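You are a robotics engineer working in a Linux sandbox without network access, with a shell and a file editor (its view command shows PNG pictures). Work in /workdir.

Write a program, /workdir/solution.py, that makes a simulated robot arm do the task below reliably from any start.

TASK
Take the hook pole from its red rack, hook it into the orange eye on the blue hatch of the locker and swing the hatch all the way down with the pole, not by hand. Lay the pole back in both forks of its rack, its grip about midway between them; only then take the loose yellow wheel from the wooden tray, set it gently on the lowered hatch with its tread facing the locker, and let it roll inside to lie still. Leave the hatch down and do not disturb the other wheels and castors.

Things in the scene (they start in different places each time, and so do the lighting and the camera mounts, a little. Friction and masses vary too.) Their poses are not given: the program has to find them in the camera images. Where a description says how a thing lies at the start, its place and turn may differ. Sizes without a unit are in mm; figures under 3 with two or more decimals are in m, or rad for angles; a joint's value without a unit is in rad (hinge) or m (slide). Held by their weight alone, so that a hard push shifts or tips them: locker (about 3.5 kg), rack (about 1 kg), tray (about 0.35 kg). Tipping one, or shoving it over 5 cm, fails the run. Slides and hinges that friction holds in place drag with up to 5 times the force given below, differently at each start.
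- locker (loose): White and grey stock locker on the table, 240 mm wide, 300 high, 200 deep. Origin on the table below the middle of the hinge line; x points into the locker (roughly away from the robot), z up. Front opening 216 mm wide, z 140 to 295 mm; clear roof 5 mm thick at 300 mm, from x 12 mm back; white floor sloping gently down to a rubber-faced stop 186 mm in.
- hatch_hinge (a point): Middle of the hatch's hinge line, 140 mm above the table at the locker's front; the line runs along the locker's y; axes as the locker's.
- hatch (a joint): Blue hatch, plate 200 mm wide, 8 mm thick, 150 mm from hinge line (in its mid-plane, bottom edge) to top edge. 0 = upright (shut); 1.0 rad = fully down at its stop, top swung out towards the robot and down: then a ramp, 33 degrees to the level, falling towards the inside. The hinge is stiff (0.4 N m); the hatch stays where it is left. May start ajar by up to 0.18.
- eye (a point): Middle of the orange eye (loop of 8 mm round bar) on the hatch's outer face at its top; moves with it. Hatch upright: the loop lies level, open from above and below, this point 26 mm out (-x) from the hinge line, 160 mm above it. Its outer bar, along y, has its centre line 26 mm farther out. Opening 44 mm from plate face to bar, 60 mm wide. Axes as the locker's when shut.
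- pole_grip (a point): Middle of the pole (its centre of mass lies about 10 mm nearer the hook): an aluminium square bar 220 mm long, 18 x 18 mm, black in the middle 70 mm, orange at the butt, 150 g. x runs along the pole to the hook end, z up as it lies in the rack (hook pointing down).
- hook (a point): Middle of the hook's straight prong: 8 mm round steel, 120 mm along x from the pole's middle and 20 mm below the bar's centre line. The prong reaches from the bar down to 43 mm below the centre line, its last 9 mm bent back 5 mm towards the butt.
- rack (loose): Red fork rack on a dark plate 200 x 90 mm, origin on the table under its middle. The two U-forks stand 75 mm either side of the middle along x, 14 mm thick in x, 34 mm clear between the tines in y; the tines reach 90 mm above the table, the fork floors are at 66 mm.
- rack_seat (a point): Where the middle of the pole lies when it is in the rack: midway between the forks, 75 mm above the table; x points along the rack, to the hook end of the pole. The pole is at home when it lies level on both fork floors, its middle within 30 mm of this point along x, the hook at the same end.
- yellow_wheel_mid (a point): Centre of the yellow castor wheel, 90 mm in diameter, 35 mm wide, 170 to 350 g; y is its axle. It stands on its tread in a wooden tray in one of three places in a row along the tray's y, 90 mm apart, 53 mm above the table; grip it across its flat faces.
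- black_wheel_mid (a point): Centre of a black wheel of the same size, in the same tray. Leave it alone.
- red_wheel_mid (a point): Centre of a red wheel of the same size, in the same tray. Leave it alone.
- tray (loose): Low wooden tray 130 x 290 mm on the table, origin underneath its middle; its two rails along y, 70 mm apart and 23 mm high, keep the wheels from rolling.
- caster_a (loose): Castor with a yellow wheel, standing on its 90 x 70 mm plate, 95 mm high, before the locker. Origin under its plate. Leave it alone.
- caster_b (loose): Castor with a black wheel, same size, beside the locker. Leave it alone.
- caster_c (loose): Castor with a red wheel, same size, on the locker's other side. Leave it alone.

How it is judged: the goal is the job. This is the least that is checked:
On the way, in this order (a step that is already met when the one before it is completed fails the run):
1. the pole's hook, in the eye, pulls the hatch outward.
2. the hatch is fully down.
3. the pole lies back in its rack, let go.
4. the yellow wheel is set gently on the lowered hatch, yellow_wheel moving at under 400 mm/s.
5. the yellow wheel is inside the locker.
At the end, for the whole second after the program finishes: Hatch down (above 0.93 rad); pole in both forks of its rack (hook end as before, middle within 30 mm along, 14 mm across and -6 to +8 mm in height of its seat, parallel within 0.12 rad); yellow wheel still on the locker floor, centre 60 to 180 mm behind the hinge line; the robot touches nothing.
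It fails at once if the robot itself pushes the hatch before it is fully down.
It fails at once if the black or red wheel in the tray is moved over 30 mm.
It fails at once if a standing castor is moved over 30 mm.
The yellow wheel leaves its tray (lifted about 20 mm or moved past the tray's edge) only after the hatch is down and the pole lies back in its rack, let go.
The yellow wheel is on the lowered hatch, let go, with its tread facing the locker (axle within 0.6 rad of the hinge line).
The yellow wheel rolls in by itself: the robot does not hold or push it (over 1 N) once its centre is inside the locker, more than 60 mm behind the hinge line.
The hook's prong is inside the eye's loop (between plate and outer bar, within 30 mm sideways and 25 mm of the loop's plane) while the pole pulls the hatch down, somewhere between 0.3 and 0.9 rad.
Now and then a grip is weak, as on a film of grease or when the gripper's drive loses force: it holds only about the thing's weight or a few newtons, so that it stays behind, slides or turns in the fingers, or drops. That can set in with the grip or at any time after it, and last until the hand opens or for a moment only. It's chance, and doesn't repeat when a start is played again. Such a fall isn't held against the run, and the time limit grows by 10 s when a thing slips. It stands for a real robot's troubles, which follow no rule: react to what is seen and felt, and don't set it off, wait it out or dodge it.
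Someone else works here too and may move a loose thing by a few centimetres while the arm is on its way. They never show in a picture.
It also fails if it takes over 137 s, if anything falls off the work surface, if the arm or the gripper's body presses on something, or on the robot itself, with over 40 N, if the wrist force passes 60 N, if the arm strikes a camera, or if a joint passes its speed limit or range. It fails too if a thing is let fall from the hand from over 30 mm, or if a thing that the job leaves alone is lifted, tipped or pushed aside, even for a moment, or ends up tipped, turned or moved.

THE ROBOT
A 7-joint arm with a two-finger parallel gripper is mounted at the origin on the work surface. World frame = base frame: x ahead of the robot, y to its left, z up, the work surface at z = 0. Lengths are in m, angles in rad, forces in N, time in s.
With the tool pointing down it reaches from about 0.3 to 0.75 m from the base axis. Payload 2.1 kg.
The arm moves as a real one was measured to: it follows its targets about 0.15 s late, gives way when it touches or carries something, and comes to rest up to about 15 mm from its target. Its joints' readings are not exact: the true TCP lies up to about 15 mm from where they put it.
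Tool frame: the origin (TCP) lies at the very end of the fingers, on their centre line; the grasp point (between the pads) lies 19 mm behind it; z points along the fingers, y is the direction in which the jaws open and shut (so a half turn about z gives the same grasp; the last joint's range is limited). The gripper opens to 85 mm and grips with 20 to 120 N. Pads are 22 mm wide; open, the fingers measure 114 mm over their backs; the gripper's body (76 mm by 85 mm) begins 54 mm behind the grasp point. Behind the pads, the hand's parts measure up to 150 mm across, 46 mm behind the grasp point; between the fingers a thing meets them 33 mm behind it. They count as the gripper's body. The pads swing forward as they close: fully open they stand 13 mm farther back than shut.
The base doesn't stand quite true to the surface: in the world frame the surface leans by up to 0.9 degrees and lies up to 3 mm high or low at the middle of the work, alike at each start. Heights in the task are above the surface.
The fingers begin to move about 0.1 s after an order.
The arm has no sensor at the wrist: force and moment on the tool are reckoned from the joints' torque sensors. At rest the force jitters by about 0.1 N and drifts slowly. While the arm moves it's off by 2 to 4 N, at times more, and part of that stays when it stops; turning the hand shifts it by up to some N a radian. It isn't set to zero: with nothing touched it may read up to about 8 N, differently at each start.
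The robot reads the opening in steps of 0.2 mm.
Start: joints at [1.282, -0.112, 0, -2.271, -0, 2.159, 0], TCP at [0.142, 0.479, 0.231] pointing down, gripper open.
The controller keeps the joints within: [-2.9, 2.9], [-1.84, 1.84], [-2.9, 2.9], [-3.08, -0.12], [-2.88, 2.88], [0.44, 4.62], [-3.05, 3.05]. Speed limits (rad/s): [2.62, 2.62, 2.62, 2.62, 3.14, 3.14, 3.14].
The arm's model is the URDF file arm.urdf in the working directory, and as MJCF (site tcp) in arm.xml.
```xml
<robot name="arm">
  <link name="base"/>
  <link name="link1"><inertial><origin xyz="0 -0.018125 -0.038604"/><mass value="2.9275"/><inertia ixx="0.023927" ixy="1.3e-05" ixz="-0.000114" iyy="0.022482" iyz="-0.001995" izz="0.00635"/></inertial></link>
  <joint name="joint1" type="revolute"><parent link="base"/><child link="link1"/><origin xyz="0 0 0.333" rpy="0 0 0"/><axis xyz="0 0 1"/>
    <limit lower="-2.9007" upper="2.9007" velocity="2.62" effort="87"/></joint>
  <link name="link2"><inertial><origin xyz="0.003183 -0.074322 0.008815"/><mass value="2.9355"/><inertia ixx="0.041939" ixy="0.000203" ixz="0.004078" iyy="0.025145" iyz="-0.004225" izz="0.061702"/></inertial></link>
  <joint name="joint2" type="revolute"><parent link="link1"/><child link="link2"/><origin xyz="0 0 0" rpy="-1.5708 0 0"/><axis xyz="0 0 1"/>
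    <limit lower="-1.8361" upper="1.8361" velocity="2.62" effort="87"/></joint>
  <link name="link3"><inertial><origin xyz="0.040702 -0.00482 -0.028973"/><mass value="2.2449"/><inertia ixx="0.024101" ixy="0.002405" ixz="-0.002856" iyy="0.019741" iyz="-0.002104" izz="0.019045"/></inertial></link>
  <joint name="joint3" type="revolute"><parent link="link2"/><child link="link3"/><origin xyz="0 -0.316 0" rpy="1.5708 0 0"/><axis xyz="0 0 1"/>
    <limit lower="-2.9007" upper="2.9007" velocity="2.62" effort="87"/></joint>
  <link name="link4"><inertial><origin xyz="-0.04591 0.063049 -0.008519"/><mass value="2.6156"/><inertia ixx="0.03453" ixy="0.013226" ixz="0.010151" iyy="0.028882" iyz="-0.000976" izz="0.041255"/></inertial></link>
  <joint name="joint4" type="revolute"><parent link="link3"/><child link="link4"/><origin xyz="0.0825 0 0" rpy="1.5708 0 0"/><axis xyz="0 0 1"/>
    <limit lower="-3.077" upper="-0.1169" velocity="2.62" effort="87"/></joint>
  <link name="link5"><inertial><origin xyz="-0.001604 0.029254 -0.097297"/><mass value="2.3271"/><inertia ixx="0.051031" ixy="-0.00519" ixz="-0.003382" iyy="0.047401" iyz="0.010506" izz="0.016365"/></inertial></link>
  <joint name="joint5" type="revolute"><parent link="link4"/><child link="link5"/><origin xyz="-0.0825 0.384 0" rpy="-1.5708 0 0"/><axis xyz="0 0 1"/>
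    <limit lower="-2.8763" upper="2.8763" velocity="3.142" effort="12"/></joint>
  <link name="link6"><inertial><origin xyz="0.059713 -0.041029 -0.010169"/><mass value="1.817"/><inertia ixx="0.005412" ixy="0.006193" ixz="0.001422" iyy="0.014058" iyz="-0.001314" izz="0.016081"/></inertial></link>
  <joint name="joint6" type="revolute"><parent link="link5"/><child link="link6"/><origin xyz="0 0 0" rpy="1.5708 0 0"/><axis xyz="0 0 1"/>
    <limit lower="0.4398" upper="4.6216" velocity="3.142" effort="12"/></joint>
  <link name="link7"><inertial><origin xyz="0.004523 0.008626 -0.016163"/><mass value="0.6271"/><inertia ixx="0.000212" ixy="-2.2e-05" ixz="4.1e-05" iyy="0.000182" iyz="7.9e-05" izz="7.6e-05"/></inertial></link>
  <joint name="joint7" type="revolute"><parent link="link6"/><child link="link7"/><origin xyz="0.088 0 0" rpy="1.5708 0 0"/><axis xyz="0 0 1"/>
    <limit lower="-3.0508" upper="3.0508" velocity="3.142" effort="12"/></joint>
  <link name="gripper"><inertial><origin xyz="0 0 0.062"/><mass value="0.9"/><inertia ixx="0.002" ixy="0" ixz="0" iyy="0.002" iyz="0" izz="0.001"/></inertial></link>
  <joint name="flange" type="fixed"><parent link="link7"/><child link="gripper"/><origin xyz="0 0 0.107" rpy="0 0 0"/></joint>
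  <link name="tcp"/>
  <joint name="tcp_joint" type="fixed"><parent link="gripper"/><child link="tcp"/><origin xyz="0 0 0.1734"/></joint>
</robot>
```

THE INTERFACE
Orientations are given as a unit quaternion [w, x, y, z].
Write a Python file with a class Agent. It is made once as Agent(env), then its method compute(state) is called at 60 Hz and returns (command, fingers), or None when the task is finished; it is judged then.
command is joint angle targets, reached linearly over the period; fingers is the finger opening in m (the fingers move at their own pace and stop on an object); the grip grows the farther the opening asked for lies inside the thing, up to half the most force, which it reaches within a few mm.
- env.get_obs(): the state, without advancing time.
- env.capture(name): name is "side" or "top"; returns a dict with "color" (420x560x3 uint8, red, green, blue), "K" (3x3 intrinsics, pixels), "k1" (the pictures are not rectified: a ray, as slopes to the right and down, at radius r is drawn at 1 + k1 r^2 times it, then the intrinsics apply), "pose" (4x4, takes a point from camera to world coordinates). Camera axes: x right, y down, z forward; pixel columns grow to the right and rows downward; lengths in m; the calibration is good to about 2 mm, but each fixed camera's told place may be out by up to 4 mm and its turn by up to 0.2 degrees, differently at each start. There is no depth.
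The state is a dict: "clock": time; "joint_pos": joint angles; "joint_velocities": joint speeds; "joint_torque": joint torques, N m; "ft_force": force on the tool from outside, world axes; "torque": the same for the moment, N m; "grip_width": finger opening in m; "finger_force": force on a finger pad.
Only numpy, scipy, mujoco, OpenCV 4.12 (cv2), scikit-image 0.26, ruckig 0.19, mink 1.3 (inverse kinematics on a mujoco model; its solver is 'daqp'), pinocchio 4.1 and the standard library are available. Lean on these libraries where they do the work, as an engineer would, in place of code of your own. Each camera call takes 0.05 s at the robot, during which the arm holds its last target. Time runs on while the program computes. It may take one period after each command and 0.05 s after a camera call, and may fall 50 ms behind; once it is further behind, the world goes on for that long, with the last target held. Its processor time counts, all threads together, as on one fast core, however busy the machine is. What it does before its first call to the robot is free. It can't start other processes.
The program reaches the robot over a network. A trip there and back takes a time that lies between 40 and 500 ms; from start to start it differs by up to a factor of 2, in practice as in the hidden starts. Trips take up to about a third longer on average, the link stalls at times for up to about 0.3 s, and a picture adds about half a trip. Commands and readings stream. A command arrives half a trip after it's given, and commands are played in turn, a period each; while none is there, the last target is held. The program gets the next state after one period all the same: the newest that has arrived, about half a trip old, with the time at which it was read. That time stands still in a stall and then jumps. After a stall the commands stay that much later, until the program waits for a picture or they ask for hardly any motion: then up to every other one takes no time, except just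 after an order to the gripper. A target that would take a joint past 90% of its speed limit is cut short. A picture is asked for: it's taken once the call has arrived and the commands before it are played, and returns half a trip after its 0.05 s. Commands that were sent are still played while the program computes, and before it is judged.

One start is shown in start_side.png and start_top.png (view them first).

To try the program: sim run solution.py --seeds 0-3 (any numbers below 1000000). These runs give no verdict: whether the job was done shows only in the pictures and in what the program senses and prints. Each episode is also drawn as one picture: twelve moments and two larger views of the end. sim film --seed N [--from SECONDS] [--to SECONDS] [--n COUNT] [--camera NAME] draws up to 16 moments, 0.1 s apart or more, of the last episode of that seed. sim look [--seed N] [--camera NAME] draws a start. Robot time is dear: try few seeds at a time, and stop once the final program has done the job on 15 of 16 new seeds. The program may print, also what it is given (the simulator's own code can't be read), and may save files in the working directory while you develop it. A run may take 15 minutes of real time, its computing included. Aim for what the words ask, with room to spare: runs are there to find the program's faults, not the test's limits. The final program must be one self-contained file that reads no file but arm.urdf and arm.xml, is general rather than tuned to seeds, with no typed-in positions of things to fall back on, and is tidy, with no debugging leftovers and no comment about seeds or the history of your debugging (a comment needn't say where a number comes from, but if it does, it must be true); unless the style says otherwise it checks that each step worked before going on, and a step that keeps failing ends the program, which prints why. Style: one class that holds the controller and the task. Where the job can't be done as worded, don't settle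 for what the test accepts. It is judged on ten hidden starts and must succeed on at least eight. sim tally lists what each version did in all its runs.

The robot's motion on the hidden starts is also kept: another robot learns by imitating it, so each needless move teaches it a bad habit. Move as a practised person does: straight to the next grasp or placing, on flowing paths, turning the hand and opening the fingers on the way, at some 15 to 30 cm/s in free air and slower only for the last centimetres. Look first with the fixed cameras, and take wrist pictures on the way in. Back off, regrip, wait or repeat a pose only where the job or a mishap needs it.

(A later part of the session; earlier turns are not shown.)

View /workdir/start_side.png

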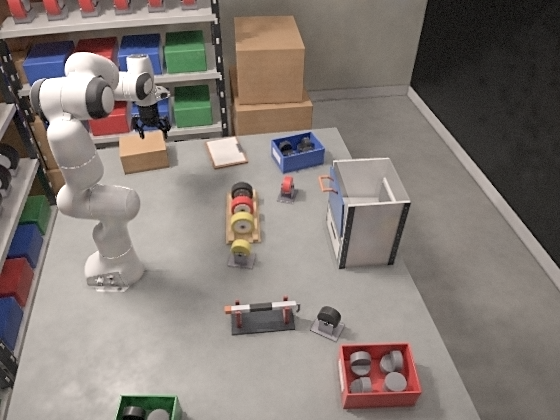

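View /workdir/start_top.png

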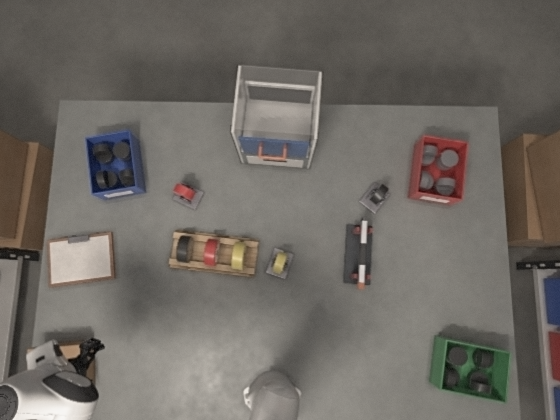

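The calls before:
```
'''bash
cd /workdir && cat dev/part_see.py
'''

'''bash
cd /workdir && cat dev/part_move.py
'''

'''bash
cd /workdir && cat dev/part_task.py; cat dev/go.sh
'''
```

```text
    # ------------------------------------------------------------------ where things are

    def forward(self, q):
        """Tool pose for true joint angles; also leaves the joints' axes in self.data."""
        self.data.qpos[:] = q
        mujoco.mj_kinematics(self.model, self.data)
        T = np.eye(4)
        T[:3, :3], T[:3, 3] = self.data.site_xmat[0].reshape(3, 3), self.data.site_xpos[0]
        return T

    def world(self, name):
        if name == "world":
            return np.eye(4)
        if name == "hand":
            return self.forward(self.state["joint_pos"] + self.joint_error)
        return self.world(self.parent[name]) @ self.local[name]

    def lineage(self, name):
        """The frame and those that carry it."""
        return [name] + (self.lineage(self.parent[name]) if name in self.parent else [])

    def put(self, name, parent, T, sigma):
        """Start a frame's estimate afresh; sigma is along and about its own axes."""
        self.parent[name], self.local[name] = parent, T
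        self.cov[STATE[name], :] = self.cov[:, STATE[name]] = 0
        self.loosen(name, sigma)

    def loosen(self, name, sigma):
        self.cov[STATE[name], STATE[name]] += np.diag(np.square(sigma))

    def hatch_angle(self):
        return -turn_of(self.local["hatch"])[1]

    def hatch_at(self, angle):
        return self.world("locker") @ pose((0, 0, HINGE_HEIGHT), (0, -angle, 0))

    def hook_roll(self):
        """How far the prong is turned about the pole from pointing down: a number of quarter turns, in rad."""
        return turn_of(self.local["hook"])[0]

    def grip_point(self):
        """The grasp point in the pole's frame."""
        return apply(between(self.world("pole"), self.world("hand")), (0, 0, -PAD))

    def pole_is_home(self):
        T = between(self.world("rack") @ pose((0, 0, SEAT_HEIGHT)), self.world("pole"))
        return (self.parent["pole"] != "hand" and abs(self.hook_roll()) < 0.1
                and np.all(np.abs(T[:3, 3]) < (0.022, 0.012, 0.006)) and np.linalg.norm(turn_of(T)[1:]) < 0.11)

    # ------------------------------------------------------------------ seeing

    def shoot(self, cameras=CAMERAS):
        self.pictures = {}
        for camera in cameras:
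            shot = self.env.capture(camera)
            if camera not in self.local:
                self.put(camera, "world", np.array(shot["pose"]), [0.0025] * 3 + [0.002] * 3)
            rgb = shot["color"].astype(np.float32)
            rgb /= np.median(rgb[140:330:4, 180:380:4].reshape(-1, 3), axis=0)
            contrast = {colour: cv2.transform(rgb, np.array([mix], np.float32)) for colour, mix in CONTRAST.items()}
            self.pictures[camera] = Picture(np.array(shot["K"]), shot["k1"], rgb, contrast, {})
            self.first_pictures.setdefault(camera, rgb)
        self.state = self.env.get_obs()
        self.forward(self.state["joint_pos"] + self.joint_error)
        joints, axes = self.data.xanchor.copy(), self.data.xaxis.copy()
        self.robot_parts = hand_parts(self.state["grip_width"], self.state["joint_pos"][6]) + [
            part("world", None, rod(joints[1], joints[3], 0.09)),
            part("world", None, rod(joints[3], joints[5], 0.075)),
            part("world", None, rod(joints[5] - 0.1 * axes[5], joints[5] + 0.055 * axes[5], 0.06))]

    def likeness(self, camera, colour):
        """How much each pixel looks like a colour, from 0 to 1; "new" is what has changed since the start."""
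        rgb, known = self.pictures[camera].rgb, self.pictures[camera].likeness
        if colour not in known:
            if colour == "dark":
                known[colour] = np.clip((0.8 - rgb.mean(2)) * 4, 0, 1)
            elif colour == "new":
                change = rgb - self.first_pictures[camera]
                known[colour] = np.clip(np.abs(change - cv2.medianBlur(change[::4, ::4], 5).repeat(4, 0).repeat(4, 1)).max(2) * 6 - 0.4, 0, 1)
            else:
                log = np.log(rgb + 0.08)
                a, b = log[..., 0] - log[..., 1], log[..., 1] - log[..., 2]
                hue, tolerance = np.radians(HUES[colour]).astype(np.float32)
                known[colour] = np.clip(np.hypot(a, b) * 6 - 0.5, 0, 1) * np.exp(-((np.arctan2(b, a) - hue) / tolerance) ** 2)
        return known[colour]

    def project(self, camera, points):
        picture, T = self.pictures[camera], self.local[camera]
        p = (points - T[:3, 3]) @ T[:3, :3]
        slopes = p[..., :2] / p[..., 2:]
        slopes *= 1 + picture.k1 * (slopes[..., :1] ** 2 + slopes[..., 1:] ** 2)
        return slopes * np.diag(picture.K)[:2] + picture.K[:2, 2]

    def rays(self, camera, pixels):
        picture = self.pictures[camera]
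        slopes = cv2.undistortPoints(pixels.reshape(-1, 1, 2).astype(float), picture.K, np.array([picture.k1, 0, 0, 0]))
        return np.c_[slopes[:, 0], np.ones(len(slopes))] @ self.local[camera][:3, :3].T

    def first_hits(self, camera, pixels, parts, poses):
        """For each pixel, the index of the nearest part in it (or -1) and that part's depth."""
        rays, eye = self.rays(camera, pixels), self.local[camera][:3, 3]
        index, depth = np.full(len(rays), -1), np.full(len(rays), np.inf)
        for i, p in enumerate(parts):
            T = poses[p.frame]
            corners = self.project(camera, apply(T, p.corners))
            near = np.flatnonzero(np.all((pixels > corners.min(0)) & (pixels < corners.max(0)), axis=1))
            if len(near):
                normals = p.planes[:, :3] @ T[:3, :3].T
                rate = rays[near] @ normals.T + 1e-12
                t = -(normals @ (eye - T[:3, 3]) + p.planes[:, 3]) / rate
                enter, leave = np.where(rate < 0, t, 0).max(1), np.where(rate > 0, t, np.inf).min(1)
                hit = (enter < leave) & (enter < depth[near])
                index[near[hit]], depth[near[hit]] = i, enter[hit]
        return index, depth

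    def outlines(self, names):
        """Points on the visible outline of each coloured part of the named frames, with outward normals."""
        parts = [p for p in self.thing_parts if p.frame in self.local] + self.robot_parts
        poses = {frame: self.world(frame) for frame in {p.frame for p in parts}}
        frames, colours = np.array([p.frame for p in parts]), np.array([p.colour for p in parts] + [None])
        found = []
        for camera in self.pictures:
            owners, points, normals, pixels = [], [], [], []
            for i, p in enumerate(parts):
                if p.colour and p.frame in names:
                    drawn = self.project(camera, apply(poses[p.frame], p.corners))
                    ring = cv2.convexHull(drawn.astype(np.float32), returnPoints=False).ravel()
                    sides = drawn[np.roll(ring, -1)] - drawn[ring]
                    lengths = np.linalg.norm(sides, axis=1)
                    ends = np.cumsum(lengths)
                    along = np.arange(0.7, ends[-1], np.clip(ends[-1] / 40, 1.5, 3.5))
                    k = np.searchsorted(ends, along)
                    back = ((ends[k] - along) / lengths[k])[:, None]
                    owners.append(np.full(len(k), i))
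                    points.append(back * p.corners[ring[k]] + (1 - back) * p.corners[np.roll(ring, -1)[k]])
                    normals.append(sides[k][:, ::-1] * (1, -1) / lengths[k, None])
                    pixels.append(drawn[ring[k]] + (1 - back) * sides[k])
            owners, points, normals, pixels = map(np.concatenate, (owners, points, normals, pixels))
            hits = self.first_hits(camera, np.r_[pixels - 0.7 * normals, pixels + 2 * normals], parts, poses)
            (inside, outside), (depth_in, depth_out) = (np.split(a, 2) for a in hits)
            seen = (inside == owners) & (colours[outside] != colours[owners]) & (depth_out > depth_in - 0.02)
            seen &= np.all((pixels > 6) & (pixels < np.array(self.pictures[camera].rgb.shape[1::-1]) - 7), axis=1)
            for frame, colour in sorted({(parts[i].frame, parts[i].colour) for i in np.unique(owners[seen])}):
                mine = seen & (frames[owners] == frame) & (colours[owners] == colour)
                found.append(Outline(camera, frame, colour, points[mine], normals[mine]))
        return found

    def edge_offsets(self, outline, pixels, reach):
        """How far along its normal each outline point is from its edge in the picture, and how clear that is."""
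        steps = span(reach + 0.5, 0.5)
        image = self.pictures[outline.camera].contrast[outline.colour]
        profile = sample(image, pixels[:, None] + span(reach + 1.5, 0.5)[:, None] * outline.normals[:, None])
        drop = profile[:, :-4] - profile[:, 4:]
        is_peak = (drop[:, 1:-1] >= drop[:, :-2]) & (drop[:, 1:-1] > drop[:, 2:])
        merit = is_peak * drop[:, 1:-1] * np.exp(-(steps[1:-1] / reach) ** 2)
        best, rows = merit.argmax(1) + 1, np.arange(len(pixels))
        before, peak, after = drop[rows, best - 1], drop[rows, best], drop[rows, best + 1]
        offsets = steps[best] + 0.25 * np.clip((after - before) / np.maximum(2 * peak - before - after, 1e-6), -1, 1)
        return offsets, np.clip((peak - 0.04) / 0.12, 0, 1) * (merit.max(1) > 0)

    def edge_jacobian(self, outline, points, poses):
        """How the state moves outline points along their normals, in pixels."""
        T = poses[outline.camera]
        p = (points - T[:3, 3]) @ T[:3, :3]
        gradient = np.c_[outline.normals, -(outline.normals * p[:, :2]).sum(1) / p[:, 2]]
        gradient = gradient * (self.pictures[outline.camera].K[0, 0] / p[:, 2:]) @ T[:3, :3].T
        moment = np.cross(points, gradient)
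        J = np.zeros((len(points), STATE_SIZE))
        for name in self.lineage(outline.frame) + [outline.camera]:
            if name == "hand":
                J[:, STATE[name]] = moment @ self.data.xaxis.T + gradient @ np.cross(self.data.xanchor, self.data.xaxis).T
            elif name in STATE:
                R, origin = poses[name][:3, :3], poses[name][:3, 3]
                J[:, STATE[name]] = np.c_[gradient @ R, moment @ R + gradient @ np.cross(origin, R.T).T]
        J[:, STATE[outline.camera]] *= -1
        return J

    def fit(self, names, coarse=(5, 3.5)):
        """Iterated Kalman update from the outlines; returns the share of each frame's outline that was found."""
        moved = np.zeros(STATE_SIZE)
        for reaches in (coarse, (2.5, 2, 2)):
            outlines = self.outlines(names)
            for reach in reaches:
                poses = {name: self.world(name) for name in (*self.local, "hand")}
                info, pull = np.zeros_like(self.cov), np.zeros(STATE_SIZE)
                found, total = Counter(), Counter()
                for o in outlines:
                    points = apply(poses[o.frame], o.points)
                    offsets, clear = self.edge_offsets(o, self.project(o.camera, points), reach)
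                    J = self.edge_jacobian(o, points, poses)
                    weight = clear / (1 + (2.5 * offsets / reach) ** 2) / (0.5 + len(points) / 60)
                    info += J.T @ (weight[:, None] * J)
                    pull += J.T @ (weight * offsets)
                    found[o.frame] += np.sum((clear > 0.3) & (np.abs(offsets) < 1.2))
                    total[o.frame] += len(points)
                cov = np.linalg.solve(np.eye(STATE_SIZE) + self.cov @ info, self.cov)
                step = cov @ (pull + info @ moved) - moved
                moved += step
                self.joint_error += step[STATE["hand"]]
                for name in self.local.keys() & STATE.keys():
                    self.local[name] = self.local[name] @ pose(*step[STATE[name]].reshape(2, 3))
        self.cov = (cov + cov.T) / 2
        return {name: found[name] / max(total[name], 10) for name in names}

    def carried_by(self, *names):
        return [frame for frame in (*self.local, "hand") if set(names) & set(self.lineage(frame))]

    def search(self, name, moves, reluctance=0.0):
        """Of the given moves of a frame (rows of shift and turn), make the one that best matches the pictures.

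        A move must beat staying put by the share given as reluctance. Returns the move and its score."""
        moves = np.r_[np.zeros((1, 6)), moves]
        T = self.world(name)
        turns = Rotation.from_rotvec(moves[:, 3:]).as_matrix().transpose(0, 2, 1)
        score = np.zeros(len(moves))
        for o in self.outlines(self.carried_by(name)):
            picture, camera = self.pictures[o.camera], self.local[o.camera]
            stride = 1 + len(o.points) // 24
            points = apply(self.world(o.frame), o.points[::stride])
            depth = (points - camera[:3, 3]) @ camera[:3, 2:3]
            outward = o.normals[::stride] @ camera[:3, :2].T * 1.5 * depth / picture.K[0, 0]
            probes = apply(np.linalg.inv(T), np.r_[points - outward, points + outward])
            pixels = self.project(o.camera, apply(T, probes @ turns + moves[:, None, :3]))
            inside, outside = np.split(sample(cv2.GaussianBlur(picture.contrast[o.colour], (0, 0), 0.8), pixels), 2, axis=1)
            score += np.sqrt(stride) * np.tanh((inside - outside) / 0.2).sum(1)
        best = score.argmax() if score.max() > score[0] + reluctance * abs(score[0]) else 0
        self.local[name] = self.local[name] @ pose(*moves[best].reshape(2, 3))
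        return moves[best], score[best]

    def choose(self, name, starts, moves):
        """Search about each of several poses of a frame and keep the best; returns its score."""
        results = []
        for start in starts:
            self.local[name] = start
            results.append((self.search(name, moves)[1], self.local[name]))
        score, self.local[name] = max(results, key=lambda result: result[0])
        return score

    def shows(self, name, colour):
        """How well the pictures show a colour just inside a thing's outline, from 0 to 1."""
        values = [sample(self.likeness(o.camera, colour),
                         self.project(o.camera, apply(self.world(name), o.points)) - 2 * o.normals)
                  for o in self.outlines([name]) if o.colour == colour]
        return np.concatenate(values).mean() if values else 0.0

    def on_level(self, pixels, height):
        """The points at a height over the surface that pixels of the top picture show, in the surface's frame."""
        surface = self.local["surface"]
        eye, rays = between(surface, self.local["top"])[:3, 3], self.rays("top", pixels) @ surface[:3, :3]
        return eye + rays * (height - eye[2]) / rays[:, 2:]

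    def points_in(self, colours, heights):
        """Where the top picture's pixels that have all of some colours would lie at each of some heights."""
        rows, columns = np.nonzero(np.all([self.likeness("top", colour)[::2, ::2] > 0.4 for colour in colours], axis=0))
        if not len(rows):
            return np.zeros((0, 3))
        pixels = 2.0 * np.c_[columns, rows][::1 + len(rows) * len(heights) // 1500]
        return np.concatenate([self.on_level(pixels, height) for height in heights])

    def spot(self, marks, yaws, pitches=(0,), anchors=None):
        """The few likeliest poses on the surface of a thing with given marks, (colour, point, weight) each.

        The first mark is tried at every anchor: unless given, wherever the top picture has its colour."""
        key, origin, _ = marks[0]
        anchors = self.points_in([key], [origin[2]]) if anchors is None else anchors
        if not len(anchors):
            raise Mishap(f"nothing {key} is in sight")
        turns = Rotation.from_euler("ZY", grid(yaws, pitches))
        score = np.zeros((len(anchors), len(turns)))
        for camera, (colour, point, weight) in itertools.product(CAMERAS, marks):
            points = apply(self.local["surface"], anchors[:, None] + turns.apply(np.subtract(point, origin)))
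            score += weight * sample(self.likeness(camera, colour), self.project(camera, points))
        places, poses = anchors[:, None] - turns.apply(origin), []
        for _ in range(3):
            i, k = np.unravel_index(score.argmax(), score.shape)
            poses.append(pose(places[i, k], turns[k].as_rotvec()))
            score[np.linalg.norm(places - places[i, k], axis=2) < 0.03] = -np.inf
        return poses

    def spot_locker(self):
        ajar = pose((0, 0, HINGE_HEIGHT), (0, -0.09, 0))
        marks = [("orange", apply(ajar, (x, y, 0.16)), 1) for x, y in ((-0.052, 0), (-0.035, -0.034), (-0.035, 0.034))]
        marks += [("blue", apply(ajar, (0, y, 0.135)), 1) for y in (-0.09, 0, 0.09)]
        marks += [("dark", (x, -0.122, z), 0.5) for x in (0.011, 0.189) for z in (0.03, 0.15, 0.27)]
        marks += [("dark", (0.1, y, 0.3), -1.5) for y in (-0.115, 0.115)]
        self.put("locker", "surface", np.eye(4), (0.01, 0.01, 0, 0, 0, 0.05))
        self.put("hatch", "locker", ajar, (0, 0, 0, 0, 0.1, 0))
        self.choose("locker", self.spot(marks, span(1.0, 0.07)), slides(0.024, 0.006, 0.24, 0.04))
        self.search("hatch", tilts(0.12, 0.02))

    def spot_rack(self):
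        marks = [("orange", (-0.1, 0, 0.08), 3), ("dark", (0, 0, 0.08), 2)]
        marks += [("red", (x, y, 0.085), 1) for x in (-0.075, 0.075) for y in (-0.022, 0.022)]
        marks += [(colour, (x, 0, 0.084), -1.5) for x in (-0.055, 0.055) for colour in ("dark", "red", "wood")]
        self.put("rack", "surface", np.eye(4), (0.01, 0.01, 0, 0, 0, 0.05))
        self.put("pole", "rack", pose((0, 0, SEAT_HEIGHT)), (0.01, 0.005, 0, 0, 0, 0.03))
        self.parent["hook"], self.local["hook"] = "pole", np.eye(4)
        self.choose("rack", self.spot(marks, span(np.pi, 0.1)), slides(0.015, 0.005, 0.12, 0.04))

    def spot_tray(self):
        def lay_out(tray, slot):
            self.put("tray", "surface", tray, (0.01, 0.01, 0, 0, 0, 0.05))
            tops = {y: self.project("top", apply(self.world("tray"), [(0, y, 0.095)])) for y in SLOTS if y != slot}
            black, red = sorted(tops, key=lambda y: sample(self.pictures["top"].contrast["red"], tops[y])[0])
            for name, y in (("wheel", slot), ("red wheel", red), ("black wheel", black)):
                self.put(name, "tray", pose((0, y, WHEEL_HEIGHT)), (0.002, 0.005, 0, 0, 0, 0.03))

        results = []
        for slot in SLOTS[1:]:    # the tray is the same both ways round
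            marks = [("yellow", (x, slot, 0.095), 2) for x in (0, -0.02, 0.02)]
            marks += [("wood", (x, y, 0.02), 1) for x in (-0.05, 0.05) for y in (-0.135, -0.045, 0.045, 0.135)]
            for tray in self.spot(marks, span(np.pi, 0.1))[:2]:
                lay_out(tray, slot)
                results.append((self.search("tray", slides(0.02, 0.005, 0.15, 0.05))[1], self.local["tray"], slot))
        lay_out(*max(results, key=lambda result: result[0])[1:])
        yellow, top = self.points_in(["yellow"], [0.085]), apply(self.local["tray"] @ self.local["wheel"], (0, 0, 0.032))
        self.other_yellow = yellow[np.linalg.norm(yellow - top, axis=1) > 0.065]

    def spot_lying_pole(self):
        """Find the pole on the surface or on whatever it fell on, and which way its prong points."""
        marks = [("orange", (-0.1, 0, 0), 3)] + [("dark", (x, 0, 0), 0.7) for x in (-0.025, 0.025)]
        marks += [("new", (x, 0, 0), 1) for x in (-0.07, -0.025, 0.025, 0.06, 0.095)]
        marks += [("dark", (x, 0, 0), -0.7) for x in (-0.06, 0.06)]
        anchors = self.points_in(["orange", "new"], np.arange(0.01, 0.125, 0.01))
        starts = [self.local["rack"] @ pose((0, 0, SEAT_HEIGHT))]
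        if len(anchors):
            starts += self.spot(marks, span(np.pi, 0.07), span(0.6, 0.12), anchors)
            starts += [pose((*T[:2, 3], 0.009), (0, 0, yaw_of(T))) for T in starts[1:]]
        self.put("pole", "surface", starts[0], (0.01, 0.01, 0.01, 0, 0.1, 0.1))
        self.local["hook"] = np.eye(4)
        self.choose("pole", starts, grid(span(0.01, 0.005), span(0.01, 0.005), span(0.01, 0.005), [0], span(0.08, 0.08), span(0.06, 0.06)))
        self.fit(["pole"])

        def prong_score(roll):
            prong = apply(self.world("pole") @ roll, [(0.119, 0, -z) for z in np.arange(0.016, 0.042, 0.004)])
            under_surface = apply(np.linalg.inv(self.local["surface"]), prong[-1])[2] < -0.01
            return -1 if under_surface else sum(sample(self.likeness(c, "new"), self.project(c, prong)).sum() for c in CAMERAS)

        if not self.pole_is_home():
            self.local["hook"] = max((pose(turn=(k * np.pi / 2, 0, 0)) for k in range(4)), key=prong_score)

    def spot_loose_wheel(self):
        """Find the wheel standing on its tread, leaving out whatever else was yellow at the start."""
        anchors = self.points_in(["yellow"], [0.09])
        if len(self.other_yellow):
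            anchors = anchors[cdist(anchors, self.other_yellow).min(1) > 0.035]
        marks = [("yellow", (WHEEL_RADIUS * np.sin(a), y, WHEEL_RADIUS * np.cos(a)), 1)
                 for a in (0, -0.5, 0.5, -1, 1) for y in (0, -0.01, 0.01)]
        starts = self.spot(marks, span(np.pi / 2, 0.1), anchors=anchors)
        self.put("wheel", "surface", starts[0], (0.01, 0.01, 0.005, 0, 0, 0.1))
        self.choose("wheel", starts, slides(0.012, 0.004, 0.3, 0.1))
        self.fit(["wheel"])

    def wheel_in_locker(self):
        """The middle of the yellow seen through the locker's roof, in the locker's frame, or None."""
        points = apply(np.linalg.inv(self.local["locker"]), self.points_in(["yellow"], [0.19]))
        points = points[(points[:, 0] > -0.02) & (points[:, 0] < 0.21) & (np.abs(points[:, 1]) < 0.12)]
        return points.mean(0) if len(points) >= 8 else None

    def follow(self, name):
        """Catch up with a thing that may have been slid over the surface since the last look."""
        move = self.search(name, slides(0.056, 0.007, 0.24, 0.08), reluctance=0.03)[0]
        if move.any():
            move = move + self.search(name, slides(0.006, 0.003, 0.06, 0.02))[0]
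        self.loosen(name, np.abs(move) + (0.003, 0.003, 0, 0, 0, 0.015))

    def follow_hatch(self):
        self.choose("hatch", [pose((0, 0, HINGE_HEIGHT), (0, -angle, 0)) for angle in (0.1, 0.38, 0.66, 0.94)], tilts(0.14, 0.02))
        self.loosen("hatch", (0, 0, 0, 0, 0.03, 0))

    def follow_held_pole(self):
        """Catch up with a pole that may have slid or turned between the pads."""
        for slide, pitch in ((np.arange(-0.126, 0.04, 0.007), span(1.5, 0.1)), (span(0.006, 0.003), span(0.08, 0.02))):
            pivot = self.grip_point()
            options = grid(slide, [0], span(0.008, 0.008), [0], pitch, [0])
            shifts = pivot - Rotation.from_rotvec(options[:, 3:]).apply(pivot + options[:, :3])
            if not self.search("pole", np.c_[shifts, options[:, 3:]], reluctance=0.15)[0].any():
                break
        self.loosen("pole", (0.003, 0, 0.003, 0, 0.04, 0))

    def follow_held_wheel(self):
        self.search("wheel", grid(span(0.024, 0.004), [0], span(0.024, 0.004), [0], [0], [0]), reluctance=0.15)
        self.loosen("wheel", (0.003, 0, 0.003, 0, 0, 0))
```

```text
    # ------------------------------------------------------------------ moving

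    def joint_targets(self):
        """The planned joint angles, led by the stretch the arm's spring needs to follow them."""
        step = self.q - self.last_q
        change = 0.3 * (step / DT - self.speed)
        self.last_q, self.speed = self.q.copy(), self.speed + change
        self.stuck = np.clip(self.stuck + step / 0.002, -1, 1)
        self.load += 0.1 * (self.push + (0, 0, self.weight, 0, 0, 0) - self.load)

        self.forward(self.q)
        mujoco.mj_comPos(self.model, self.data)
        mujoco.mj_makeM(self.model, self.data)
        tool, flange, inertial = np.zeros((6, 7)), np.zeros((6, 7)), np.zeros(7)
        mujoco.mj_jacSite(self.model, self.data, tool[:3], tool[3:], 0)
        mujoco.mj_jacBody(self.model, self.data, flange[:3], flange[3:], self.model.body("gripper").id)
        mujoco.mj_mulM(self.model, self.data, inertial, np.clip(change / DT, -5, 5))
        torque = TORQUE_BIAS + FRICTION * self.stuck + inertial + tool.T @ self.load
        torque += (JOINT_DAMPING + flange.T @ FLANGE_DAMPING @ flange) @ step / DT
        targets = self.q + np.linalg.solve(JOINT_STIFFNESS + flange.T @ FLANGE_STIFFNESS @ flange, torque)
        self.targets += np.clip(targets - self.targets, -JOINT_RATE * DT, JOINT_RATE * DT)
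        return np.clip(self.targets, self.model.jnt_range[:, 0] + 0.03, self.model.jnt_range[:, 1] - 0.03)

    def planned(self):
        return self.forward(self.q + self.joint_error)

    def steer(self, T):
        self.ik.update(self.q + self.joint_error)
        self.tool_task.set_target(mink.SE3.from_matrix(T))
        velocity = mink.solve_ik(self.ik, [self.tool_task, self.posture_task], DT, "daqp", 1e-6, limits=self.limits)
        self.q = self.q + velocity * DT

    def path(self, legs):
        """Tool positions, turns and pushes, one per period, flowing through the legs with rounded corners."""
        start = self.planned()
        knots, times = [np.r_[start[:3, 3], 0, 0, 0, self.push]], [0.0]
        for leg in legs:
            knots.append(np.r_[leg.pose[:3, 3], cv2.Rodrigues(start[:3, :3].T @ leg.pose[:3, :3])[0].ravel(), leg.push])
            distance, angle = np.linalg.norm((knots[-1] - knots[-2])[:6].reshape(2, 3), axis=1)
            times.append(times[-1] + max(distance / leg.speed, angle / TURN_RATE, 1e-6))
        window = np.hanning(41)
        ticks = np.arange(4 - len(window), times[-1] / DT + len(window) - 2) * DT
        rough = np.array([np.interp(ticks, times, column) for column in np.transpose(knots)])
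        radius = np.hypot(rough[0], rough[1])
        rough[:2] *= np.maximum(min(INNER_REACH, radius[0], radius[-1]) / radius, 1)
        path = np.transpose([np.convolve(column, window / window.sum(), "valid") for column in rough])
        return path[:, :3], start[:3, :3] @ Rotation.from_rotvec(path[:, 3:6]).as_matrix(), path[:, 6:]

    def move(self, *legs):
        """Follow the legs; where the joints cannot keep up, the path waits for them."""
        for position, turn, self.push in zip(*self.path(legs)):
            T = pose(position)
            T[:3, :3] = turn
            for _ in range(round(1.0 / DT)):
                self.steer(T)
                yield
                if np.linalg.norm(self.planned()[:3, 3] - position) < 0.008:
                    break
            else:
                raise Mishap("the arm cannot follow its path")

    def obstacles(self, hatch_angle):
        """Boxes to keep clear of, (world to box, low corner, high corner) each; the last covers all the low things."""
        hatch = self.hatch_at(hatch_angle)
        return [(np.linalg.inv(T), np.array(low), np.array(high)) for T, low, high in (
            (self.world("locker"), (0, -0.122, 0), (0.2, 0.122, 0.305)),
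            (hatch, (-0.004, -0.1, 0), (0.004, 0.1, 0.15)),
            (hatch, (-0.056, -0.038, 0.14), (0, 0.038, 0.164)),
            (self.world("surface"), (-2, -2, 0), (2, 2, CLUTTER_HEIGHT)))]

    def leaning(self, name, grasp_at, rise, nearest):
        """Of the grasps grasp_at(lean), the most upright that lets hand and thing come and go past the lowered hatch.

        The hand must still be able to come within a distance nearest of the base axis with that lean."""
        def room(lean):
            grasp = grasp_at(lean)
            balls = bulk(OPENING, name, between(grasp, self.world(name)))
            centres = np.array([apply(backed(grasp, d / np.cos(lean)), balls[:, :3]) for d in np.linspace(0, rise, 5)])
            return min(0.02, *(gaps(obstacle, centres, balls[:, 3]).min() for obstacle in self.obstacles(HATCH_STOP)[:-1]))

        most = np.clip((nearest - WRIST_REACH - 0.015) / WRIST_BACK, 0, MOST_LEAN)
        least = np.interp(self.world(name)[0, 3], (0.35, 0.48), (0.0, 0.18))
        return max(np.linspace(min(least, most), most, 6), key=room)

    def travel(self, goal):
        """Leave by the way out and go to a tool pose by the shortest of a few routes that keeps clear."""
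        way_out, self.way_out = self.way_out, []
        start, obstacles = way_out[-1].pose if way_out else self.planned(), self.obstacles(self.hatch_angle())
        balls = bulk(WIDTH[self.held], self.held, self.local[self.held]) if self.held else bulk(self.fingers)

        def intrusion(legs):
            positions, turns = (a[::4] for a in self.path(way_out + legs)[:2])
            first = np.linalg.norm(positions - start[:3, 3], axis=1).argmin()
            positions, turns = positions[first:], turns[first:]
            centres = positions[:, None] + balls[:, :3] @ turns.transpose(0, 2, 1)
            gone, left = (np.linalg.norm(positions - positions[end], axis=1) for end in (0, -1))
            wrist = np.hypot(*(positions - WRIST_BACK * turns[:, :, 2]).T[:2]) - WRIST_REACH
            worst = 0.0
            for gap in [wrist] + [gaps(obstacle, centres, balls[:, 3]) for obstacle in obstacles]:
                wanted = np.minimum(CLEARANCE, np.minimum(gap[0] + 0.2 * gone, gap[-1] + 0.2 * left) - 0.004)
                worst = max(worst, (wanted - gap).max())
            return worst

        def vias(here, there):
            towards = np.r_[(there - here)[:3, 3], turn_of(between(here, there))]
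            return [shifted(here @ pose(turn=share * towards[3:]), share * towards[:3] + (0, 0, up) - back * outward)
                    for share in (0.02, 0.25) for up in (0, 0.05, 0.12) for back in (0, 0.06, 0.14)]

        def length(route):
            return np.linalg.norm(np.diff([T[:3, 3] for T in (start, *route, goal)], axis=0), axis=1).sum()

        outward = self.world("locker")[:3, 0]
        best, lowest = None, np.inf
        for route in sorted(itertools.product(vias(start, goal), vias(goal, start)), key=length):
            if length(route) >= lowest:
                break
            legs = [Leg(T, FAST) for T in (*route, goal)]
            cost = length(route) + 15 * intrusion(legs)
            if cost < lowest:
                best, lowest = legs, cost
        yield from self.move(*way_out, *best)
        if np.linalg.norm(turn_of(between(start, goal))) > 0.8:    # the wrist is slow to settle after a wide turn
            yield from self.wait(0.5)

    def wait(self, seconds):
        for _ in range(round(seconds / DT)):
            yield

    def until(self, condition, seconds):
        """Hold still until the readings, which come late, meet a condition; returns whether they did."""
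        for _ in range(round(seconds / DT)):
            if condition():
                return True
            yield
        return False

    def brake(self):
        speed, self.push = self.speed.copy(), np.zeros(6)
        for share in np.linspace(1, 0, 15):
            self.q = self.q + share * speed * DT
            yield

    def has_arrived(self, tolerance=0.009):
        return np.linalg.norm((self.world("hand") - self.planned())[:3, 3]) < tolerance

    def is_weak(self):
        return self.state["finger_force"] < FIRM

    def is_over_source(self):
        """Whether the hand is still above the place where it took what it holds."""
        away = (self.planned() - self.source.grasp)[:3, 3]
        return np.hypot(*away[:2]) < 0.1 and away[2] < 0.2

    def hand_for(self, T):
        """The tool pose that brings the held thing to pose T."""
        return T @ np.linalg.inv(self.local[self.held])

    def grip(self, name, grasp):
        """Go in along the fingers to a grasp pose and close on the thing."""
        self.way_out = [Leg(backed(grasp, 0.08), NEAR)]
        yield from self.move(Leg(backed(grasp, 0.055), NEAR), Leg(backed(grasp, 0.01), NEAR), Leg(grasp, SLOW))
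        if not (yield from self.until(self.has_arrived, 1.2)):
            raise Mishap(f"something is in the way of the fingers at the {name}")
        opening, self.fingers = self.fingers, 0.0
        yield from self.until(lambda: not self.is_weak() or self.state["grip_width"] < 0.005, 1.8)
        if abs(self.state["grip_width"] - WIDTH[name]) > 0.005 or self.is_weak():
            self.fingers = opening
            yield from self.until(lambda: self.state["grip_width"] > opening - 0.005, 1.8)
            raise Mishap(f"the fingers got no firm hold of the {name}")
        T = between(self.world("hand"), self.world(name))
        pitch = np.arctan2(-T[2, 0], T[0, 0]) if name == "pole" else 0.0
        self.source = Source(self.parent[name], self.local[name], grasp)
        self.put(name, "hand", pose((T[0, 3], 0, T[2, 3]), (0, pitch, 0)) @ DOWN, (0.003, 0.0005, 0.003, 0.01, 0, 0.005))
        self.held, self.weight, self.lifting = name, WEIGHT[name], True

    def let_go(self, opening, parent, T, sigma):
        self.put(self.held, parent, T, sigma)
        self.held, self.weight, self.fingers = None, 0.0, opening
        self.lifting = self.must_put_back = self.hooked = False
```

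```text
    # ------------------------------------------------------------------ the task

    def run(self):
        failures = Counter()
        while not self.done:
            step = self.next_step()
            try:
                for _ in step():
                    yield
                    self.check_hold()
            except Mishap as mishap:
                failures[step] += 1
                print(f"{self.state['clock']:.1f} s, {step.__name__}: {mishap}")
                yield from self.brake()
                if failures[step] == TRIES:
                    print(f"Stopping: {step.__name__} failed {TRIES} times, last because {mishap}.")
                    return
        print("Done: the hatch is down, the pole is in its rack and the wheel lies still in the locker.")

    def next_step(self):
        if not self.surveyed:
            return self.survey
        if self.lost:
            return self.find_lost
        if self.must_put_back:
            return self.put_back
        hatch_down = self.hatch_angle() > HATCH_DOWN
        if self.held == "pole":
            if hatch_down or self.needs_regrip or abs(self.hook_roll()) > 0.1:
                return self.rack_pole
            return self.pull_hatch if self.hooked else self.reach_eye
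        if self.held == "wheel":
            return self.roll_wheel
        if not (hatch_down and self.pole_is_home()):
            return self.take_pole
        return self.watch_wheel if self.wheel_released else self.take_wheel

    def check_hold(self):
        """Notice a grip that goes weak as a thing is lifted, and a thing that has left the fingers."""
        name = self.held
        if not name:
            return
        self.lifting = self.lifting and self.is_over_source()
        if self.state["grip_width"] < WIDTH[name] - 0.009:
            here = self.planned()
            self.lost = None if self.lifting or self.must_put_back else name
            self.way_out = [Leg(shifted(here, (0, 0, max(0.2 - here[2, 3], 0.03))), NEAR)] if self.lost else []
            self.let_go(OPENING, self.source.parent, self.source.local, (0.005, 0.005, 0.002, 0, 0, 0.03))
            raise Mishap(f"the {name} slipped out of the fingers")
        if self.lifting and self.is_weak():
            self.lifting, self.must_put_back = False, True
            raise Mishap(f"the grip on the {name} has gone weak")

    def put_back(self):
        """Set a weakly held thing down where it was taken, to grip it anew."""
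        grasp = self.source.grasp
        height = (self.planned() - grasp)[2, 3]
        yield from self.move(Leg(shifted(grasp, (0, 0, min(height, 0.11))), NEAR),
                             Leg(shifted(grasp, (0, 0, min(height, 0.015))), NEAR), Leg(grasp, SLOW))
        self.let_go(OPENING, self.source.parent, self.source.local, (0.005, 0.005, 0.002, 0, 0, 0.03))
        yield from self.wait(0.25)
        self.way_out = [Leg(backed(grasp, 0.06), NEAR)]

    def look(self, cameras=CAMERAS):
        yield from self.wait(0.25)
        self.shoot(cameras)
        self.check_hold()
        self.loosen("hand", [0.001] * 7)
        if self.held == "pole":
            self.follow_held_pole()
        elif self.held == "wheel":
            self.follow_held_wheel()

    def locate(self, *names):
        """Bring the hand, the named things and all they carry up to date; the things must be in sight."""
        for name in names:
            self.follow(name)
        if "locker" in names:
            self.search("hatch", tilts(0.2, 0.02), reluctance=0.1)
            self.loosen("hatch", (0, 0, 0, 0, 0.02, 0))
        self.require(self.fit(self.carried_by("hand", *names)), names)

    def require(self, found, names):
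        for name in names:
            if found[name] < SEEN[name]:
                raise Mishap(f"the {name} cannot be made out")

    def sees_pole(self, found):
        return found["pole"] + self.shows("pole", "orange") > 0.8

    def survey(self):
        self.shoot()
        self.spot_locker()
        self.spot_rack()
        self.spot_tray()
        self.require(self.fit(self.carried_by("locker", "rack", "tray")), SEEN)
        self.surveyed = True
        yield

    def take_pole(self):
        """Take the pole from its rack or, after a slip, from where it fell."""
        def grasp(lean):
            T = self.world("pole") @ pose((POLE_HOLD, 0, 0), (0, -lean, 0)) @ DOWN @ pose((0, 0, PAD))
            return shifted(T, (0, 0, max(-between(self.world("surface"), T)[2, 3], 0)))

        in_rack = self.parent["pole"] == "rack"
        end_of_pull = apply(self.hatch_at(HATCH_STOP), EYE_BAR) - (CROOK[0] - POLE_HOLD) * self.world("locker")[:3, 0]
        lean = self.leaning("pole", grasp, 0.08, np.hypot(*end_of_pull[:2]))
        self.fingers = OPENING if in_rack else 0.042
        yield from self.travel(raised(grasp(lean), max(0.085, 0.125 - grasp(lean)[2, 3])))
        yield from self.look()
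        self.fit(["hand"], coarse=(9, 6, 4))
        if in_rack:
            self.follow("rack")
            self.search("pole", grid(span(0.04, 0.004), span(0.008, 0.004), [0], [0], [0], span(0.08, 0.04)), reluctance=0.1)
        self.loosen("pole", (0.003, 0.002, 0, 0, 0, 0.01))
        if not self.sees_pole(self.fit(self.carried_by("hand", "rack" if in_rack else "pole"))):
            self.lost = "pole"
            raise Mishap("the pole is not where it was")
        yield from self.grip("pole", grasp(lean))
        self.needs_regrip, self.pulls = not in_rack, 0
        lifted = shifted(self.planned(), (0, 0, 0.02))
        self.way_out = [Leg(lifted, NEAR), Leg(raised(lifted, max(0.07, 0.15 - lifted[2, 3])), FAST)]

    def in_eye(self, angle, free=False, lift=0.0):
        """Tool pose with the pole level and the eye's bar in its crook, or with the prong free in the eye's gap."""
        T = self.world("locker")
        ahead = 0.02 - 0.009 * angle if free else 0.0
        T[:3, 3] = apply(self.hatch_at(angle), EYE_BAR) + T[:3, :3] @ ((ahead, 0, lift) - CROOK)
        return self.hand_for(T)

    def reach_eye(self):
        yield from self.travel(self.in_eye(self.hatch_angle(), free=True, lift=0.06))
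        yield from self.look(["side"])
        self.locate("locker")
        if self.is_weak() or abs(self.grip_point()[0] - POLE_HOLD) > 0.04 or abs(turn_of(self.local["pole"] @ DOWN)[1]) > 0.6:
            self.needs_regrip = True
            raise Mishap("the pole is not held well enough to pull with")
        angle = self.hatch_angle()
        yield from self.pull_hatch([Leg(self.in_eye(angle, free=True, lift=0.042), NEAR),
                                    Leg(self.in_eye(angle, free=True, lift=0.004), 0.1)])

    def pull_hatch(self, way_in=()):
        """Draw the eye along its arc to just past the stop, leaning on it harder each time it falls short."""
        legs, locker = [*way_in, Leg(self.in_eye(self.hatch_angle()), 0.06)], self.world("locker")
        strength = 3.0 + 3.0 * min(self.pulls, 2)
        for angle in np.linspace(self.hatch_angle(), HATCH_STOP + 0.04, 12)[1:]:
            T, bar = self.in_eye(angle), apply(self.hatch_at(angle), EYE_BAR)
            along_arc = np.cross(bar - apply(locker, (0, 0, HINGE_HEIGHT)), locker[:3, 1]) / np.linalg.norm(EYE_BAR)
            force = strength * along_arc - 1.0 * locker[:3, 0]
            legs.append(Leg(T, 0.1, np.r_[force, np.cross(bar - T[:3, 3], force)]))
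        self.pulls, self.hooked = self.pulls + 1, True
        for _ in self.move(*legs):
            yield
            if self.is_weak():
                yield from self.brake()
                break
        yield from self.wait(0.15)
        yield from self.look(["side"])
        self.follow_hatch()
        self.locate("locker")

        angle = self.hatch_angle()
        crook = apply(between(self.world("hatch"), self.world("pole")), CROOK)
        self.hooked = np.linalg.norm((crook - EYE_BAR)[::2]) < 0.02
        if self.hooked:
            self.way_out = [Leg(self.in_eye(angle, free=True, lift=lift), speed)
                            for lift, speed in ((0.012, 0.06), (0.04, 0.1), (0.085, NEAR))]
        else:
            self.way_out = [Leg(shifted(self.planned(), (0, 0, 0.05) - 0.02 * locker[:3, 0]), NEAR)]
        if angle < HATCH_DOWN:
            self.needs_regrip = self.pulls >= 3 or self.is_weak() or abs(self.grip_point()[0] - POLE_HOLD) > 0.05
            raise Mishap(f"the hatch stands at {angle:.2f} rad" + ("" if self.hooked else " and the hook is not in the eye"))

    def rack_pole(self):
        """Lay the pole in the forks. One that was picked up on its side is rolled, to drop onto its next face."""
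        roll = np.sign(self.hook_roll()) * 0.98 * (abs(self.hook_roll()) > 0.1)

        def seat(lift):
            grip = self.grip_point()[0]
            clear_of_fork = (min(grip, -0.102) if grip < -0.075 else np.clip(grip, -0.048, 0.048)) - grip
            return self.hand_for(self.world("rack") @ pose((clear_of_fork, 0, SEAT_HEIGHT + lift + 0.004 * abs(roll)), (-roll, 0, 0)))

        self.hooked = self.lifting = False
        yield from self.travel(raised(seat(0.03), 0.045))
        yield from self.look()
        self.locate("rack", "locker")
        if self.hatch_angle() < HATCH_DOWN and not (self.needs_regrip or roll):
            raise Mishap("the hatch has come up again")
        self.way_out = [Leg(seat(0.03), NEAR), Leg(raised(seat(0.03), 0.045), NEAR)]
        yield from self.move(Leg(seat(0.042), NEAR), Leg(seat(0.016), NEAR), Leg(seat(-0.002), SLOW))
        self.weight = 0.0
        if not (yield from self.until(self.has_arrived, 1.2)):
            self.weight = WEIGHT["pole"]
            raise Mishap("the pole does not go down into the forks")
        along = between(self.world("rack"), self.world("pole"))[0, 3]
        self.let_go(0.045 if roll else OPENING, "rack", pose((along, 0, SEAT_HEIGHT)), (0.005, 0.005, 0.002, 0, 0.02, 0.04))
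        self.local["hook"] = pose(turn=(self.hook_roll() - np.sign(roll) * np.pi / 2, 0, 0))
        yield from self.wait(0.25)
        self.way_out = [Leg(backed(self.planned(), 0.03), NEAR), Leg(backed(self.planned(), 0.09), FAST)]

    def take_wheel(self):
        def grasp(lean):
            wheel = self.world("wheel")
            facing = (yaw_of(wheel) + np.pi / 2) % np.pi - np.pi / 2
            return pose(wheel[:3, 3], (0, 0, facing)) @ pose(turn=(0, -lean, 0)) @ DOWN @ pose((0, 0, PAD - WHEEL_HOLD))

        def best_grasp():
            return grasp(self.leaning("wheel", grasp, 0.12, np.hypot(*self.world("wheel")[:2, 3]) - 0.05))

        self.fingers = OPENING
        yield from self.travel(backed(best_grasp(), 0.08))
        yield from self.look()
        if self.parent["wheel"] == "tray":
            self.follow("tray")
        self.search("wheel", grid([0], span(0.04, 0.004), [0], [0], [0], [0]), reluctance=0.15)
        self.loosen("wheel", (0.001, 0.003, 0, 0, 0, 0.01))
        self.follow("locker")
        self.loosen("hatch", (0, 0, 0, 0, 0.02, 0))
        found = self.fit(self.carried_by("hand", "tray", "wheel", "rack", "locker"))
        if not self.sees_pole(found):
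            self.follow("rack")
            if not self.sees_pole(self.fit(self.carried_by("rack"))):
                self.lost = "pole"
        if self.lost or not self.pole_is_home():
            raise Mishap("the pole is not at home in its rack")
        if self.hatch_angle() < HATCH_DOWN:
            raise Mishap("the hatch has come up again")
        if self.shows("wheel", "yellow") < 0.18:
            self.lost = "wheel"
            raise Mishap("the wheel is not where it was")
        yield from self.grip("wheel", best_grasp())
        lifted = shifted(self.planned(), (0, 0, 0.02))
        self.way_out = [Leg(lifted, NEAR), Leg(raised(lifted, 0.1), FAST)]

    def roll_wheel(self):
        def on_ramp(up, back=0.0):
            locker = self.world("locker")
            T = locker @ pose(turn=(0, -0.35, 0)) @ DOWN
            centre = apply(self.world("hatch"), (0.004 + WHEEL_RADIUS, 0, 0.075)) + locker[:3, :3] @ (-back, 0, up)
            T[:3, 3] = centre - T[:3, :3] @ self.local["wheel"][:3, 3]
            return T

        def is_supported():
            lifts.append(self.state["ft_force"][2] - hanging)
            return self.has_arrived(0.012) and np.mean(lifts) > 2.8

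        yield from self.travel(on_ramp(0.07, 0.055))
        yield from self.look(["side"])
        self.locate("locker")
        hanging, lifts = self.state["ft_force"][2], deque([0.0] * 10, maxlen=10)
        yield from self.move(Leg(on_ramp(0.014, 0.005), NEAR), Leg(on_ramp(-0.009), 0.05))
        self.weight = 0.0
        if not (yield from self.until(is_supported, 1.0)):
            yield from self.look(["side"])
            self.locate("locker")
            gap, across, along = between(self.world("hatch"), self.world("wheel"))[:3, 3] - (0.004 + WHEEL_RADIUS, 0, 0)
            if gap > 0.002 or abs(across) > 0.04 or not 0.05 < along < 0.125 or not self.has_arrived(0.012):
                self.weight, self.way_out = WEIGHT["wheel"], [Leg(backed(self.planned(), 0.04), NEAR)]
                raise Mishap("the wheel does not stand on the hatch")
        self.let_go(0.085, "locker", pose((0.14, 0, 0.175)), np.zeros(6))
        self.wheel_released = True
        yield from self.wait(0.5)
        here, outward = self.planned(), -self.world("locker")[:3, 0]
        yield from self.move(Leg(backed(here, 0.05), NEAR), Leg(shifted(here, 0.13 * outward + (0, 0, 0.07)), FAST))

    def watch_wheel(self):
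        """Watch through the roof until the wheel lies still."""
        places = deque(maxlen=3)
        for _ in range(10):
            yield from self.look(["top"])
            places.append(self.wheel_in_locker())
            if places[-1] is None:
                self.lost = "wheel"
                raise Mishap("the wheel is not in the locker")
            if len(places) == 3 and np.ptp(places, axis=0).max() < 0.003:
                break
        else:
            raise Mishap("the wheel does not come to rest")
        if places[-1][0] < 0.06:
            raise Mishap("the wheel has stopped short, just inside the locker")
        self.done = True

    def find_lost(self):
        """Swing the arm out of the cameras' way and look for what was dropped."""
        side = 1 if self.planned()[1, 3] > 0 else -1
        aside = pose(self.start[:3, 3] * (1, side, 1), (0, 0, side * 0.6)) @ DOWN
        if np.linalg.norm((self.planned() - aside)[:3, 3]) > 0.02:
            yield from self.travel(aside)
        yield from self.look()
        self.follow_hatch()
        self.locate("locker", "rack", "tray")
        if self.lost == "pole":
            self.spot_lying_pole()
            if not self.sees_pole(self.fit(["pole"])):
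                raise Mishap("the pole is not seen lying anywhere it could be picked up; it may hang in the eye")
        elif self.wheel_in_locker() is not None:
            if not self.wheel_released:
                print("The wheel has got into the locker without being set down on the hatch.")
            self.wheel_released = True
        else:
            self.wheel_released = False
            self.spot_loose_wheel()
            if self.shows("wheel", "yellow") < 0.28:
                raise Mishap("the wheel is not seen standing on its tread; lying flat, it is wider than the fingers open")
        self.lost = None
cd /workdir; sh dev/build.sh; sim run ${2:-dev/logged.py} --seeds $1 > /tmp/out.txt
awk '/^seed [0-9]+:/{s=$2; sub(":","",s)} /LOG/{system("mv "$2" /workdir/data/run"s".pkl"); next} {print}' /tmp/out.txt
```

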